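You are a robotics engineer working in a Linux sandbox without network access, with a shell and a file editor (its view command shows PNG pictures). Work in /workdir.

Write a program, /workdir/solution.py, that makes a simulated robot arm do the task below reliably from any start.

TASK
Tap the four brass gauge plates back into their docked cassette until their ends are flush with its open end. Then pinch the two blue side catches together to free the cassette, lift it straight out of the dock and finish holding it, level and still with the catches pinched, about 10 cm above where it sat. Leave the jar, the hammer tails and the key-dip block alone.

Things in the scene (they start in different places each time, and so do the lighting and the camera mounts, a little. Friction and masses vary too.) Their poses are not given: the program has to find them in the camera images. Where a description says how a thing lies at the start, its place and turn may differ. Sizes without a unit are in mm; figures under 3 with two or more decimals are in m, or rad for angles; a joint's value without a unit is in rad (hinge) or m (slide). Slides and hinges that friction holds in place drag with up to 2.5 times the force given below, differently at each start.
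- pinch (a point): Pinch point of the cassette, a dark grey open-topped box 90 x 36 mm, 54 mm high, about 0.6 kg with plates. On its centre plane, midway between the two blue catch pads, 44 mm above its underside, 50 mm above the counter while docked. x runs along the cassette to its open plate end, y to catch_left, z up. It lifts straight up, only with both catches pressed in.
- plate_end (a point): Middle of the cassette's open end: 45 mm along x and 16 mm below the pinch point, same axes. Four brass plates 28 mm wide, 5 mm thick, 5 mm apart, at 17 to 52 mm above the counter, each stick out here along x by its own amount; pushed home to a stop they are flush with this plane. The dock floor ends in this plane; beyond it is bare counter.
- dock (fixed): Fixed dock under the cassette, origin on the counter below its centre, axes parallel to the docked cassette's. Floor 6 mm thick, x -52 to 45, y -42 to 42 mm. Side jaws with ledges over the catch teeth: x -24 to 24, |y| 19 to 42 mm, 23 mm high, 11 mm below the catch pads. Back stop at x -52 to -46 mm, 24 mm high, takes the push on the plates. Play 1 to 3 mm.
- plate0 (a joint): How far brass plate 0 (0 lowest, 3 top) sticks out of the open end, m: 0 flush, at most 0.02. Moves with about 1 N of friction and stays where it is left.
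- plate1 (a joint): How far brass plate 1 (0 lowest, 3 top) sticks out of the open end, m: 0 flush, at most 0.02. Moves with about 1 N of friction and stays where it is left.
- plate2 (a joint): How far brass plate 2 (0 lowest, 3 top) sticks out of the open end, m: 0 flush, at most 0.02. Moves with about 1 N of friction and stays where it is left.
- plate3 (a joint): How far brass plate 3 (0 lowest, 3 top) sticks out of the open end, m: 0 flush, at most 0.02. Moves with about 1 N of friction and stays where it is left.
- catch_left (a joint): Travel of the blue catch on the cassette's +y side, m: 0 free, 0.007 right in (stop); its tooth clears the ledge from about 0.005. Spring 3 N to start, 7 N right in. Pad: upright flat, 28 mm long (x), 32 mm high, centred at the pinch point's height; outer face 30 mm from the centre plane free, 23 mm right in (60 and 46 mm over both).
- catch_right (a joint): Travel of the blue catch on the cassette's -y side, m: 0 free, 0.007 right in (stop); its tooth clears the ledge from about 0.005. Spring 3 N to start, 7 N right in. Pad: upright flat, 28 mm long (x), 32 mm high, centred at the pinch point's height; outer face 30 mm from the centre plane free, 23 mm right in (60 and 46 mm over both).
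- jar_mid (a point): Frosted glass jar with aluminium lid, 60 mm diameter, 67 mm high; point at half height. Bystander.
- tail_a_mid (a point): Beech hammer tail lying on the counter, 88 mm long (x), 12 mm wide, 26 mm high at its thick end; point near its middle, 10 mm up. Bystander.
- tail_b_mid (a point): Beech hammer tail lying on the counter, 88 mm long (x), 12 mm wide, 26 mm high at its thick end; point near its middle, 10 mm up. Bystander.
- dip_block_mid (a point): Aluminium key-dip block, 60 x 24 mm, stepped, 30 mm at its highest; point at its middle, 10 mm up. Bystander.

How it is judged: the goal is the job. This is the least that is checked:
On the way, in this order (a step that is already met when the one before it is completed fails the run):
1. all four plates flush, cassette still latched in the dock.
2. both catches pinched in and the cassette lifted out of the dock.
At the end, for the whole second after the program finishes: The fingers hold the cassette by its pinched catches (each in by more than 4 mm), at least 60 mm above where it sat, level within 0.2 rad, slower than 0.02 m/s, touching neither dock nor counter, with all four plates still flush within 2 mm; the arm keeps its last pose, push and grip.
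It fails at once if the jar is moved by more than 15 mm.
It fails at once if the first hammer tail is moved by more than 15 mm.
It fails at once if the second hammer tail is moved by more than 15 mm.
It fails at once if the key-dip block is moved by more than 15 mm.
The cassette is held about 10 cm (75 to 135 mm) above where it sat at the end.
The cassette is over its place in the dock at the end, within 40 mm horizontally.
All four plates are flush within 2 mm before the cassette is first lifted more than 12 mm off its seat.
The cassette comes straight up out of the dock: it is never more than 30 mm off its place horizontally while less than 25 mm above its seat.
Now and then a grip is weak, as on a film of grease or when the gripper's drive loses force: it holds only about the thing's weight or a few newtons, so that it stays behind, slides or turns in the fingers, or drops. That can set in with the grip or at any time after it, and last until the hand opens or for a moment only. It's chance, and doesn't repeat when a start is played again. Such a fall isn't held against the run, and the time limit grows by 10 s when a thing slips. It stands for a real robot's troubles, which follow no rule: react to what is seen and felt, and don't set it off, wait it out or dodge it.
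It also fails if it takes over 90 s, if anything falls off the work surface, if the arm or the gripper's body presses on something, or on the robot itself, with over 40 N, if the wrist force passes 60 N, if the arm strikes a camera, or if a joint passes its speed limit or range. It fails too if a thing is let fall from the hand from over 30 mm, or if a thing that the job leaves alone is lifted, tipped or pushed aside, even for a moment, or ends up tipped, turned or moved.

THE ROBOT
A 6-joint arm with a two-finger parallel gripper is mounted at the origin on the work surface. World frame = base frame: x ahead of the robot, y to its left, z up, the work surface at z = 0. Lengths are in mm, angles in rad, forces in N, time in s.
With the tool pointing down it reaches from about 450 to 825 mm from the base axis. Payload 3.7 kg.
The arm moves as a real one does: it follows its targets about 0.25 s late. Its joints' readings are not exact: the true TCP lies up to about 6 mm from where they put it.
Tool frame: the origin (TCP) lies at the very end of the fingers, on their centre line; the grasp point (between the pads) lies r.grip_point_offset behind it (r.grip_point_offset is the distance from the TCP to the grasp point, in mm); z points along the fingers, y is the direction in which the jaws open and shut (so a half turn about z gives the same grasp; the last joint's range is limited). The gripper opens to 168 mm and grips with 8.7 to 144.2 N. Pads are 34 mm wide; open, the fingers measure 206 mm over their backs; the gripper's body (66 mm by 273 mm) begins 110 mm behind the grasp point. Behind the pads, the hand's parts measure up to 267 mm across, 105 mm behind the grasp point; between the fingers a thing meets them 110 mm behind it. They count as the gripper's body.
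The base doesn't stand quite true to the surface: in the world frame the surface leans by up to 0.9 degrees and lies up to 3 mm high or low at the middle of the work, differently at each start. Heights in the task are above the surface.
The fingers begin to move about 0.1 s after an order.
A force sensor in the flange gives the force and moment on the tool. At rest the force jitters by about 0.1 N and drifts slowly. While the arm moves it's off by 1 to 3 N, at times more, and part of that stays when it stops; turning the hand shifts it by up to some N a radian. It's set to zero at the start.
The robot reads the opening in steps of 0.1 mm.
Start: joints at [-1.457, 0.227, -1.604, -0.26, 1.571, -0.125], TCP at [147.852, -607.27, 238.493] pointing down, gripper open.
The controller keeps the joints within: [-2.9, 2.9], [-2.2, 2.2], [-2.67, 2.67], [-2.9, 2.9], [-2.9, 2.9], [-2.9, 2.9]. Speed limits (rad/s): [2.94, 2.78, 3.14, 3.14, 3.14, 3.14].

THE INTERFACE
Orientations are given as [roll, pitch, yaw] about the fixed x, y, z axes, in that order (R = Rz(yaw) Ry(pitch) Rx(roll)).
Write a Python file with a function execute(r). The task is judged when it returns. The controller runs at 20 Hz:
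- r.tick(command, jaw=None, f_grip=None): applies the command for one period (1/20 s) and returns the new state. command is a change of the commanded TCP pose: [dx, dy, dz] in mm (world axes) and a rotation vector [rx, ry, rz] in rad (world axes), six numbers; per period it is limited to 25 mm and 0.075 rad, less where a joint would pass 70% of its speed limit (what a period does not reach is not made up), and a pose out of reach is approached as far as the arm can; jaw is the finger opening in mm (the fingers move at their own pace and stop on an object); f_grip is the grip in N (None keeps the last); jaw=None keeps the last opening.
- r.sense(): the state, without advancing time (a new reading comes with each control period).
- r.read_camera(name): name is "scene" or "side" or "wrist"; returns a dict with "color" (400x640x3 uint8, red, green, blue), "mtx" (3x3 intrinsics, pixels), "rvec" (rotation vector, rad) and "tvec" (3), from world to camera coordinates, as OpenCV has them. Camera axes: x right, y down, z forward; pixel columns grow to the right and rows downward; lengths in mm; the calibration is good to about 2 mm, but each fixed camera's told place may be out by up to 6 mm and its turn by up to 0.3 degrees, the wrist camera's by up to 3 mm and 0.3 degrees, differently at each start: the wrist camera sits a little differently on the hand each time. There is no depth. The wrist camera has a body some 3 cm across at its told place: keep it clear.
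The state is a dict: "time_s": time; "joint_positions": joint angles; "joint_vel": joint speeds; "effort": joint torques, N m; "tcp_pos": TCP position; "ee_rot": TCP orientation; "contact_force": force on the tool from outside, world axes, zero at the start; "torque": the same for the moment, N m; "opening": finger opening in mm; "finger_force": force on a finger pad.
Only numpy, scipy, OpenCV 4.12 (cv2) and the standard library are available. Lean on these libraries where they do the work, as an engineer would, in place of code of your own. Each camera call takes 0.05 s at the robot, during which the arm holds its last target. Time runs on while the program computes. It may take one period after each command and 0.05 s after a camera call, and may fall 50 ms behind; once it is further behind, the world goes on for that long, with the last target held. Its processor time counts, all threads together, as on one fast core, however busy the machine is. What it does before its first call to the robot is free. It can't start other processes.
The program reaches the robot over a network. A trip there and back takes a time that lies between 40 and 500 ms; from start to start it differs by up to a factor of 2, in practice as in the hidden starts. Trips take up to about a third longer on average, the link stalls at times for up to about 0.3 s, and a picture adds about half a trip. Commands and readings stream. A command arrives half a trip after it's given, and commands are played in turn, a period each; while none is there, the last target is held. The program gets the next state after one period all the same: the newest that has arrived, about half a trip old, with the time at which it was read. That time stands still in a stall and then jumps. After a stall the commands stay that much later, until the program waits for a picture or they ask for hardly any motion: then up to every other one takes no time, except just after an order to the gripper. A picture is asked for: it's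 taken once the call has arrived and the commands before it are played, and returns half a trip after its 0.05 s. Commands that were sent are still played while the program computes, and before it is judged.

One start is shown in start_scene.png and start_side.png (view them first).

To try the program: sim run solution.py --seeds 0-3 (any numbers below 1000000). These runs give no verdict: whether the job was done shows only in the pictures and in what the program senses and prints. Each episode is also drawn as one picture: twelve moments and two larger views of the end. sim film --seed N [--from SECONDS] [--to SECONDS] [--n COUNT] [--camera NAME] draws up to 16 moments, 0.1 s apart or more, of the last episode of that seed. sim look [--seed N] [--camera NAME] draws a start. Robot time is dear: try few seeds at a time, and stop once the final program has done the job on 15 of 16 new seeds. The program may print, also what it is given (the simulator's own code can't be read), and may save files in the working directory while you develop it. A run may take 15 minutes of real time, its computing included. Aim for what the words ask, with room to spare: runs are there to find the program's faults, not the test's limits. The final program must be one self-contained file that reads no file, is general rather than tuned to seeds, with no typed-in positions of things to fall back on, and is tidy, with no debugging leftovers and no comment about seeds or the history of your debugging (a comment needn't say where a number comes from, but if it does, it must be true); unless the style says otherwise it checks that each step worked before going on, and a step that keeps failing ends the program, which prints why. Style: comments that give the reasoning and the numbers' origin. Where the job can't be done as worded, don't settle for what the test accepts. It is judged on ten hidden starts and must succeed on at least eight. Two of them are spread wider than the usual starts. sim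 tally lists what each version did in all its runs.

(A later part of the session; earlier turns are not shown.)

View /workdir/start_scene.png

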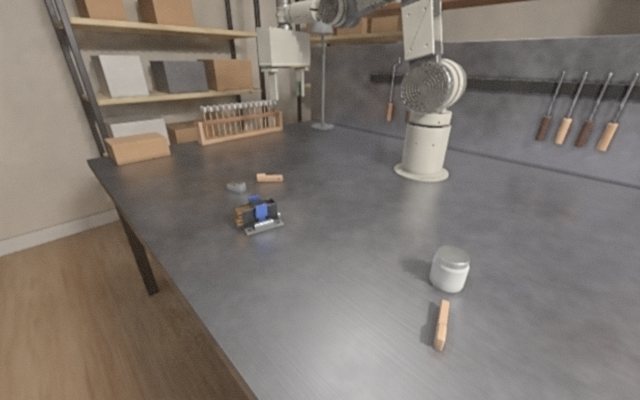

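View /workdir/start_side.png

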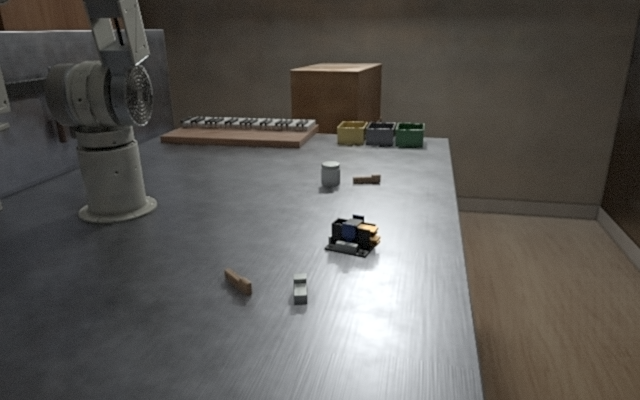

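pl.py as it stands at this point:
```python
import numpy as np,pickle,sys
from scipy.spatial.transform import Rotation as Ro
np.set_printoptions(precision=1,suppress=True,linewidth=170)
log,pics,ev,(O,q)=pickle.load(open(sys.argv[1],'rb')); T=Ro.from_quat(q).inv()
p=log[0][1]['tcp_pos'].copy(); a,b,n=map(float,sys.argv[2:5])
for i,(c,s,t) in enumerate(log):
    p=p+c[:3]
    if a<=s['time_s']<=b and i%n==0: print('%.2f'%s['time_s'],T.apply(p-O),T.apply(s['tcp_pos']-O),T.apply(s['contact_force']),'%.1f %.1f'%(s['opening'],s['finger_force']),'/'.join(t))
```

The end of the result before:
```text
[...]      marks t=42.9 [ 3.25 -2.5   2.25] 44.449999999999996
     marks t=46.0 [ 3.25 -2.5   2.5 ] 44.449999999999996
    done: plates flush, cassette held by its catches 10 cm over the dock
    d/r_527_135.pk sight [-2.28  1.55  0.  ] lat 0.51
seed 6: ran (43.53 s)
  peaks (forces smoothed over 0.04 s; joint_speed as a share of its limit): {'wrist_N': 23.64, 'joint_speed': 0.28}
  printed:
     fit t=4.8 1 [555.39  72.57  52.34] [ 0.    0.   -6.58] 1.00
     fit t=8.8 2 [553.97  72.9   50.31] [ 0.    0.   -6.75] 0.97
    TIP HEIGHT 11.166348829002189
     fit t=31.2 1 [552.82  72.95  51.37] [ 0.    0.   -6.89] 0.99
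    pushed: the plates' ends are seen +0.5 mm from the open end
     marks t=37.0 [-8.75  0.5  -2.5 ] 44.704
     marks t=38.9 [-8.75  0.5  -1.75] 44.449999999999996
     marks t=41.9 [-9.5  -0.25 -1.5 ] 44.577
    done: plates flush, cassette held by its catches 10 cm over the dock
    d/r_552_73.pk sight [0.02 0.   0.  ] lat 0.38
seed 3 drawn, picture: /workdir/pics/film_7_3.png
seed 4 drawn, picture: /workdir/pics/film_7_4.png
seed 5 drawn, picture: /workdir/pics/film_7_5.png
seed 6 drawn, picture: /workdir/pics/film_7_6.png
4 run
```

```bash
cd /workdir; cat > sh.py <<'E'
import pickle,sys,cv2,numpy as np
rows=[]
for f in sys.argv[1:]:
    log,pics,ev,_=pickle.load(open(f,'rb'))
    F=np.array([s['contact_force'] for _,s,_ in log]); F=F-F[100]; i=np.linalg.norm(F,axis=1).argmax(); print(f,F[i],log[i][1]['time_s'],log[i][2])
    W=[c['color'] for n,c,s in pics if n=='wrist']
    r=[cv2.resize(W[3][60:200,255:395,::-1],(448,448),interpolation=cv2.INTER_CUBIC)]+[cv2.resize(w[160:300,272:412,::-1],(448,448),interpolation=cv2.INTER_CUBIC) for w in W[-3:]]
    rows.append(np.hstack(r))
cv2.imwrite('m.png',(255*(np.vstack(rows)/255)**.7).astype('u1'))
E
python3 sh.py d/r_426_-30.pk d/r_528_102.pk d/r_527_135.pk d/r_552_73.pk; python3 pl.py d/r_527_135.pk 20 48 4
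```

View /workdir/m.png

```text
d/r_426_-30.pk [-30.469917    2.5074759  40.0030396] 15.5333 ['push_plates', 'desc', 'move', 'settle']
d/r_528_102.pk [-22.47997398  -0.92659137  28.12727193] 18.8917 ['push_plates', 'desc', 'move', 'settle']
d/r_527_135.pk [-13.00174951  -1.01753845  17.09430384] 19.8417 ['push_plates', 'desc', 'move', 'settle']
d/r_552_73.pk [-15.1759588   -0.23808733  18.32061811] 21.1583 ['push_plates', 'desc', 'move', 'follow']
20.10 [ 93.7  -0.  -38. ] [ 93.5  -0.5 -46.2] [-1.4 -2.5 -0.2] 0.5 0.0 push_plates/desc/move/settle
20.35 [ 93.7  -0.  -38. ] [ 93.8  -0.4 -39.7] [-0.6 -2.7  0.2] 0.5 0.0 push_plates/desc/move/settle
20.52 [ 93.7  -0.  -38. ] [ 93.5  -0.5 -38.5] [-0.7 -2.3 -0.3] 0.5 0.0 push_plates/desc/move/settle
20.73 [ 93.7  -0.  -38. ] [ 93.6  -0.5 -38. ] [-0.9 -2.7 -0.3] 0.5 0.0 make_flush/push_plates/tare/hold
20.93 [ 92.3  -0.  -38. ] [ 93.8  -0.4 -37.6] [-0.6 -2.3 -0. ] 0.5 0.0 make_flush/push_plates/move/follow
21.12 [ 86.8  -0.  -38. ] [ 93.8  -0.4 -37.5] [-1.1 -2.3 -0.1] 0.5 0.0 make_flush/push_plates/move/follow
21.34 [ 79.4  -0.  -38. ] [ 93.9  -0.3 -37.3] [-0.5 -2.2  0.2] 0.5 0.0 make_flush/push_plates/move/follow
21.53 [ 73.1  -0.  -38. ] [ 92.4  -0.6 -37.2] [-0.6 -2.4  0.1] 0.5 0.0 make_flush/push_plates/move/follow
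21.74 [ 70.7  -0.  -38. ] [ 87.2  -0.5 -37.4] [-0.5 -2.6 -0.3] 0.5 0.0 make_flush/push_plates/move/follow
21.94 [ 70.7  -0.  -38. ] [ 80.7  -0.3 -37.4] [-0.1 -2.5 -0. ] 0.5 0.0 make_flush/push_plates/move/settle
22.08 [ 70.7  -0.  -38. ] [ 76.7  -0.3 -37.2] [ 3.2 -2.2 -3. ] 0.5 1.8 make_flush/push_plates/move/settle
22.34 [ 70.7  -0.  -38. ] [ 72.4  -0.4 -37.2] [ 2.2 -2.8 -0.8] 0.5 1.7 make_flush/push_plates/move/settle
22.53 [ 69.5  -0.  -38. ] [ 71.6  -0.4 -37.3] [ 2.7 -2.7  1.1] 0.5 1.7 main/make_flush/push_plates/press
22.73 [ 68.8  -0.  -38. ] [ 71.2  -0.4 -37.3] [ 2.8 -2.7  2.5] 0.5 1.7 main/make_flush/push_plates/press
22.91 [ 68.6  -0.  -38. ] [ 71.   -0.4 -37.3] [ 2.9 -2.6  2.7] 0.5 1.7 main/make_flush/push_plates/press
23.14 [ 67.6  -0.  -38. ] [ 69.9  -0.4 -37.3] [ 2.6 -3.   2.8] 0.5 1.7 main/make_flush/push_plates/press
23.34 [ 66.8  -0.  -38. ] [ 69.2  -0.4 -37.4] [ 3.8 -2.2  2.8] 0.5 2.4 main/make_flush/push_plates/press
23.52 [ 66.5  -0.  -38. ] [ 68.9  -0.4 -37.4] [ 4.7 -1.7  2. ] 0.5 2.7 main/make_flush/push_plates/press
23.72 [ 65.8  -0.  -38. ] [ 68.1  -0.4 -37.4] [ 4.5 -2.2  1.5] 0.5 2.7 main/make_flush/push_plates/press
23.94 [ 65.  -0. -38.] [ 67.3  -0.4 -37.4] [ 4.7 -2.5  1.7] 0.5 2.7 main/make_flush/push_plates/press
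24.14 [ 64.5  -0.  -38. ] [ 66.8  -0.4 -37.4] [ 4.8 -2.4  1.7] 0.5 2.7 main/make_flush/push_plates/press
24.35 [ 63.9  -0.  -38. ] [ 66.2  -0.4 -37.3] [ 6.6 -1.6 -0.2] 0.5 3.8 main/make_flush/push_plates/press
24.52 [ 63.3  -0.  -38. ] [ 65.6  -0.4 -37.3] [ 6.8 -1.4 -0.1] 0.5 3.8 main/make_flush/push_plates/press
24.73 [ 62.6  -0.  -38. ] [ 65.   -0.4 -37.3] [ 6.9 -2.1 -0.6] 0.5 3.8 main/make_flush/push_plates/press
24.92 [ 62.2  -0.  -38. ] [ 64.5  -0.4 -37.3] [ 6.7 -1.3 -0.5] 0.5 3.8 main/make_flush/push_plates/press
25.15 [ 61.6  -0.  -38. ] [ 63.8  -0.4 -37.3] [ 7.  -1.5 -0.6] 0.5 3.8 main/make_flush/push_plates/press
25.32 [ 60.9  -0.  -38. ] [ 63.3  -0.4 -37.3] [ 7.  -1.5 -0.4] 0.5 3.8 main/make_flush/push_plates/press
25.53 [ 60.3  -0.  -38. ] [ 62.6  -0.4 -37.3] [ 6.8 -1.4 -0.5] 0.5 3.8 main/make_flush/push_plates/press
25.74 [ 59.7  -0.  -38. ] [ 62.2  -0.4 -37.2] [ 8.8 -1.3 -0.8] 0.5 4.8 main/make_flush/push_plates/press
25.91 [ 59.6  -0.  -38. ] [ 62.1  -0.5 -36.9] [11.  -1.  -1.1] 0.5 5.8 main/make_flush/push_plates/press
26.12 [ 59.5  -0.  -38. ] [ 62.   -0.6 -36.5] [13.4 -0.7 -1.9] 0.5 7.3 main/make_flush/push_plates/press
26.33 [ 62.1  -0.  -38. ] [ 62.   -0.7 -36.2] [16.6 -0.4 -2.8] 0.5 8.5 make_flush/push_plates/move/follow
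26.53 [ 70.  -0. -38.] [ 62.   -0.7 -36. ] [17.6 -0.1 -3.1] 0.5 9.1 make_flush/push_plates/move/follow
26.75 [ 70.  -0. -38.] [ 62.   -0.7 -36. ] [17.5 -0.1 -2.9] 0.5 9.1 make_flush/push_plates/move/settle
26.91 [ 70.  -0. -38.] [ 62.3  -0.4 -37.2] [-1.1 -2.2 -0.3] 0.5 0.0 make_flush/push_plates/move/settle
27.14 [ 70.  -0. -38.] [ 67.5  -0.2 -37.9] [-0.4 -2.   0.1] 0.5 0.0 make_flush/push_plates/move/settle
27.32 [ 70.   -0.  -24.5] [ 69.3  -0.4 -37.6] [-1.2 -2.4 -0.1] 0.5 0.0 make_flush/push_plates/move/follow
27.53 [70.  -0.  17.2] [ 69.9  -0.4 -37.4] [-1.1 -2.2 -0.2] 0.5 0.0 make_flush/push_plates/move/follow
27.72 [70. -0. 40.] [ 69.4  -0.6 -37.6] [-1.4 -2.5 -1.1] 0.5 0.0 make_flush/push_plates/move/follow
27.95 [70. -0. 40.] [ 69.2  -0.8 -17.9] [-0.1 -1.8 -0.9] 0.5 0.0 make_flush/push_plates/move/settle
28.13 [70. -0. 40.] [71.6  0.  14.5] [-0.8 -2.5  1.7] 0.5 0.0 make_flush/push_plates/move/settle
28.34 [70. -0. 40.] [71.8  0.1 35. ] [-0.2 -2.2  1. ] 0.5 0.0 make_flush/push_plates/move/settle
28.47 [70. -0. 40.] [70.3 -0.4 36.8] [-1.2 -2.5 -0.4] 0.5 0.0 main/make_flush/push_plates/set_jaws
28.73 [52.2 -2.5 40. ] [69.9 -0.5 39.2] [-1.4 -2.7  0.1] 0.5 0.0 make_flush/look_from/move/follow
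28.93 [10.6 -8.2 40. ] [70.  -0.5 40.1] [-1.  -2.8 -0.1] 0.5 0.0 make_flush/look_from/move/follow
29.13 [-27.3 -13.4  40. ] [67.9 -1.1 40.4] [ 0.6 -2.3 -0.3] 19.9 0.0 make_flush/look_from/move/follow
29.33 [-37.5 -14.8  40. ] [48.7 -4.1 40. ] [-0.3 -1.8  0.5] 50.9 0.0 make_flush/look_from/move/settle
29.53 [-37.5 -14.8  40. ] [15.7 -8.2 40.9] [ 0.9 -2.4 -1.3] 80.5 0.0 make_flush/look_from/move/settle
29.69 [-37.5 -14.8  40. ] [-10.7 -11.5  42. ] [-2.4 -2.4 -0.7] 83.8 0.0 make_flush/look_from/move/settle
29.93 [-37.5 -14.8  40. ] [-30.4 -14.2  42. ] [-1.6 -3.   0.8] 83.9 0.0 make_flush/look_from/move/settle
30.13 [-37.5 -14.8  40. ] [-35.7 -15.1  40.1] [-0.8 -2.3 -0.1] 83.9 0.0 make_flush/look_from/move/settle
30.89 [-35.  -13.8  40. ] [-37.4 -15.2  40.5] [-0.3 -2.3  0.2] 83.9 0.0 main/pinch/move/follow
31.12 [-2.5 -1.  40. ] [-37.4 -15.2  40.5] [-0.7 -1.8 -0.2] 83.9 0.0 main/pinch/move/follow
31.32 [-0. -0. 40.] [-37.4 -15.2  40.5] [-1.1 -2.5 -0.4] 83.9 0.0 main/pinch/move/settle
31.52 [-0. -0. 40.] [-27.8 -11.4  41.9] [-2.1 -3.4  0.7] 83.9 0.0 main/pinch/move/settle
31.72 [-0. -0. 40.] [-10.4  -4.6  39.9] [-0.1 -2.2 -0.3] 83.9 0.0 main/pinch/move/settle
31.93 [-0. -0. 40.] [-2.9 -1.6 40.3] [-0.9 -2.   0. ] 83.9 0.0 main/pinch/move/settle
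32.12 [-0. -0. 40.] [-0.6 -0.7 41. ] [-1.1 -2.6 -0.3] 83.9 0.0 main/pinch/move/settle
32.33 [-0.  -0.  35.4] [-0.1 -0.5 40.7] [-1.1 -2.2  0.1] 83.9 0.0 desc/descend/move/follow
32.52 [-0.  -0.  23.1] [ 0.1 -0.4 40.6] [-1.3 -2.7  0. ] 83.9 0.0 desc/descend/move/follow
32.69 [-0.  -0.   6.9] [ 0.  -0.5 40.1] [-1.4 -2.8  0.1] 83.9 0.0 desc/descend/move/follow
32.90 [-0. -0. -8.] [ 0.9 -0.1 35.9] [-0.8 -2.8 -0.1] 83.9 0.0 desc/descend/move/follow
33.12 [ -0.   -0.  -16.8] [ 0.5 -0.3 24.8] [-0.5 -2.6  0.5] 83.9 0.0 desc/descend/move/follow
33.30 [ -0.  -0. -18.] [ 0.2 -0.4 11.2] [-0.1 -2.1  0.4] 83.9 0.0 desc/descend/move/settle
33.52 [ -0.  -0. -18.] [-0.1 -0.5 -4.7] [-1.4 -2.8  0.2] 83.9 0.0 desc/descend/move/settle
33.72 [ -0.  -0. -18.] [ -0.1  -0.5 -13.3] [-0.3 -2.6  0.2] 83.9 0.0 desc/descend/move/settle
33.92 [ -0.  -0. -18.] [  0.3  -0.3 -15.9] [-0.6 -2.4  0.1] 83.9 0.0 desc/descend/move/settle
34.12 [ -0.  -0. -18.] [  0.4  -0.3 -16.7] [-1.3 -1.9  0.9] 83.9 0.0 desc/descend/move/settle
34.28 [ -0.  -0. -18.] [  0.3  -0.4 -17.1] [-0.6 -2.2  0.5] 83.9 0.0 main/pinch/tare/hold
34.51 [ -0.  -0. -18.] [  0.2  -0.4 -17.4] [-0.8 -2.   0.7] 83.9 0.0 main/pinch/wait_jaws
34.73 [ -0.  -0. -18.] [  0.2  -0.4 -17.4] [-0.5 -2.3  0.2] 83.9 0.0 main/pinch/wait_jaws
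34.90 [ -0.  -0. -18.] [  0.2  -0.4 -17.5] [-0.8 -1.7  0.4] 83.9 0.0 main/pinch/wait_jaws
35.12 [ -0.  -0. -18.] [  0.1  -0.  -17.4] [-1.  -1.1  1. ] 56.9 4.1 main/pinch/wait_jaws
35.33 [ -0.  -0. -18.] [  0.1   0.5 -17.2] [-0.9  1.   2.6] 45.5 14.0 main/pinch/hold
35.50 [ -0.  -0. -18.] [  0.1   0.5 -17.2] [-0.8  2.5  2.7] 45.5 14.0 main/pinch/hold
35.73 [ -0.    0.7 -18. ] [  0.2   0.4 -17.2] [-0.7  2.9  2.6] 45.5 14.0 main/pinch/move/follow
35.92 [ -0.    0.8 -18. ] [  0.1   0.5 -17.2] [-0.7  3.   2.4] 45.5 14.0 main/pinch/hold
36.05 [ -0.    0.8 -18. ] [  0.1   0.4 -17.2] [-1.   2.6  2.3] 45.5 14.0 main/pinch/hold
36.33 [ -0.    0.8 -18. ] [  0.1   0.5 -17.3] [1.6 2.4 4.3] 45.5 14.0 main/pinch/hold
36.45 [ -0.    0.8 -18. ] [  0.1   0.5 -17.3] [1.1 2.2 3.8] 45.5 14.0 main/pinch/hold
36.72 [ -0.    1.2 -18. ] [  0.2   0.5 -17.3] [-2.8  0.8  6.6] 45.6 13.9 main/pinch/move/follow
36.92 [ -0.    1.5 -18. ] [  0.2   0.5 -17.3] [-2.1  0.7  6.5] 45.6 13.9 main/pinch/move/settle
37.12 [ -0.    1.5 -18. ] [  0.2   0.5 -17.3] [-2.3  0.6  6.7] 45.6 13.9 main/pinch/move/settle
37.19 [ -0.    1.5 -18. ] [  0.2   0.5 -17.3] [-2.8  0.4  6.7] 45.6 13.9 main/pinch/move/settle
37.49 [ -0.    1.5 -18. ] [  0.3   0.6 -17.3] [-3.2 -1.4  7.6] 45.6 13.9 main/pinch/move/settle
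37.70 [ -0.    1.5 -18. ] [  0.4   0.6 -17.3] [-3.1 -1.5  7.8] 45.6 13.9 main/pinch/move/settle
37.92 [ -0.    1.5 -18. ] [  0.3   0.6 -17.4] [-3.  -1.7  7.8] 45.6 13.9 main/pinch/move/settle
38.09 [ -0.    1.5 -18. ] [  0.3   0.6 -17.4] [-3.4 -1.7  8. ] 45.6 13.9 main/pinch/move/settle
38.32 [ -0.    1.5 -18. ] [  0.3   0.6 -17.3] [-3.3 -1.8  8.1] 45.6 13.9 main/pinch/move/settle
38.51 [ -0.    1.5 -18. ] [  0.3   0.6 -17.4] [-3.5 -1.8  8.2] 45.6 13.9 main/pinch/move/settle
38.71 [ -0.    1.5 -18. ] [  0.3   0.6 -17.4] [-3.6 -1.5  7.8] 45.6 13.9 main/pinch/move/settle
38.92 [ -0.    1.5 -18. ] [  0.3   0.6 -17.4] [-3.9 -1.8  8. ] 45.6 13.9 main/pinch/hold
39.12 [ -0.    1.5 -18. ] [  0.3   0.6 -17.4] [-3.5 -1.7  8.3] 45.6 13.9 main/pinch/hold
39.33 [ -0.    1.5 -18. ] [  0.3   0.6 -17.4] [-3.4 -1.5  8.3] 45.6 13.9 main/pinch/hold
39.49 [ -0.    1.5 -18. ] [  0.3   0.6 -17.4] [-3.4 -1.7  8. ] 45.6 13.9 main/pinch/hold
39.67 [ -0.    1.5 -18. ] [  0.3   0.6 -17.3] [-3.5 -1.7  8. ] 45.6 13.9 main/pinch/hold
39.92 [ -0.    1.5 -18. ] [  0.4   0.6 -17.3] [-3.5 -1.9  8.1] 45.6 13.9 main/pinch
40.10 [ -0.    1.5 -18. ] [  0.4   0.6 -17.3] [-3.5 -1.7  7.8] 45.6 13.9 main/pinch
40.95 [  0.    1.5 -17.5] [  0.7   0.6 -17.1] [-2.4 -1.9  9. ] 44.7 30.0 raise_clear/rises_to/move/follow
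41.14 [  0.4   1.5 -14.1] [  0.7   0.6 -17.1] [-2.5 -1.7  9.3] 44.7 30.0 raise_clear/rises_to/move/follow
41.34 [ 0.8  1.5 -9.9] [  0.7   0.6 -17.1] [-2.  -1.7  9.6] 44.7 30.0 raise_clear/rises_to/move/follow
41.48 [ 1.   1.5 -8. ] [  0.6   0.6 -17.1] [1.6 0.3 4.4] 44.7 30.0 raise_clear/rises_to/move/follow
41.74 [ 1.   1.5 -8. ] [ -0.    0.5 -14.2] [ 6.4  1.8 -8.3] 44.4 30.0 raise_clear/rises_to/move/settle
41.93 [ 1.   1.5 -8. ] [  0.    0.4 -11.1] [ 4.3  0.  -7.1] 44.4 30.0 raise_clear/rises_to/move/settle
42.15 [ 1.   1.5 -8. ] [ 0.   0.4 -9.6] [ 3.9 -0.2 -7.4] 44.4 30.0 raise_clear/rises_to/move/settle
42.92 [ 1.   1.5 -8. ] [ 0.   0.4 -9.1] [ 4.3  0.  -7.9] 44.4 30.0 lift/raise_clear/rises_to/look
43.12 [ 1.   1.5 -4.8] [ 0.1  0.4 -9.1] [ 4.1 -0.4 -7.7] 44.4 30.0 raise_clear/rises_to/move/follow
43.33 [1.  1.5 4.4] [ 0.   0.4 -9.1] [ 4.1 -0.2 -8. ] 44.4 30.0 raise_clear/rises_to/move/follow
43.53 [ 1.   1.5 18.3] [ 0.   0.4 -8.7] [ 5.1  0.  -7.8] 44.4 30.0 raise_clear/rises_to/move/follow
43.71 [ 1.   1.5 34.9] [ 0.   0.3 -5.8] [ 5.8 -0.  -8.5] 44.4 30.0 raise_clear/rises_to/move/follow
43.91 [ 1.   1.5 51.7] [-0.1 -0.3  1.8] [-1.1 -1.4 -6.2] 44.4 30.1 raise_clear/rises_to/move/follow
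44.12 [ 1.   1.5 66.5] [ 0.3  0.6 16.6] [-0.8 -3.1 -6.3] 44.4 30.0 raise_clear/rises_to/move/follow
44.33 [ 1.   1.5 77. ] [ 1.2  1.2 34.2] [-1.3 -2.8 -5.8] 44.4 30.0 raise_clear/rises_to/move/follow
44.52 [ 1.   1.5 81.8] [ 1.5  1.2 49.2] [-1.1 -2.5 -6.8] 44.4 30.0 raise_clear/rises_to/move/follow
44.68 [ 1.   1.5 82. ] [ 1.5  1.2 61.5] [-0.  -2.3 -6.5] 44.4 30.0 raise_clear/rises_to/move/settle
44.93 [ 1.   1.5 82. ] [ 1.4  1.2 75.2] [-1.3 -1.6 -6.4] 44.4 30.0 raise_clear/rises_to/move/settle
45.12 [ 1.   1.5 82. ] [ 1.2  1.2 80.1] [-1.  -2.5 -6. ] 44.4 30.0 raise_clear/rises_to/move/settle
45.28 [ 1.   1.5 82. ] [ 1.   1.1 81.3] [-0.9 -2.2 -6.7] 44.4 30.0 raise_clear/rises_to/move/settle
```

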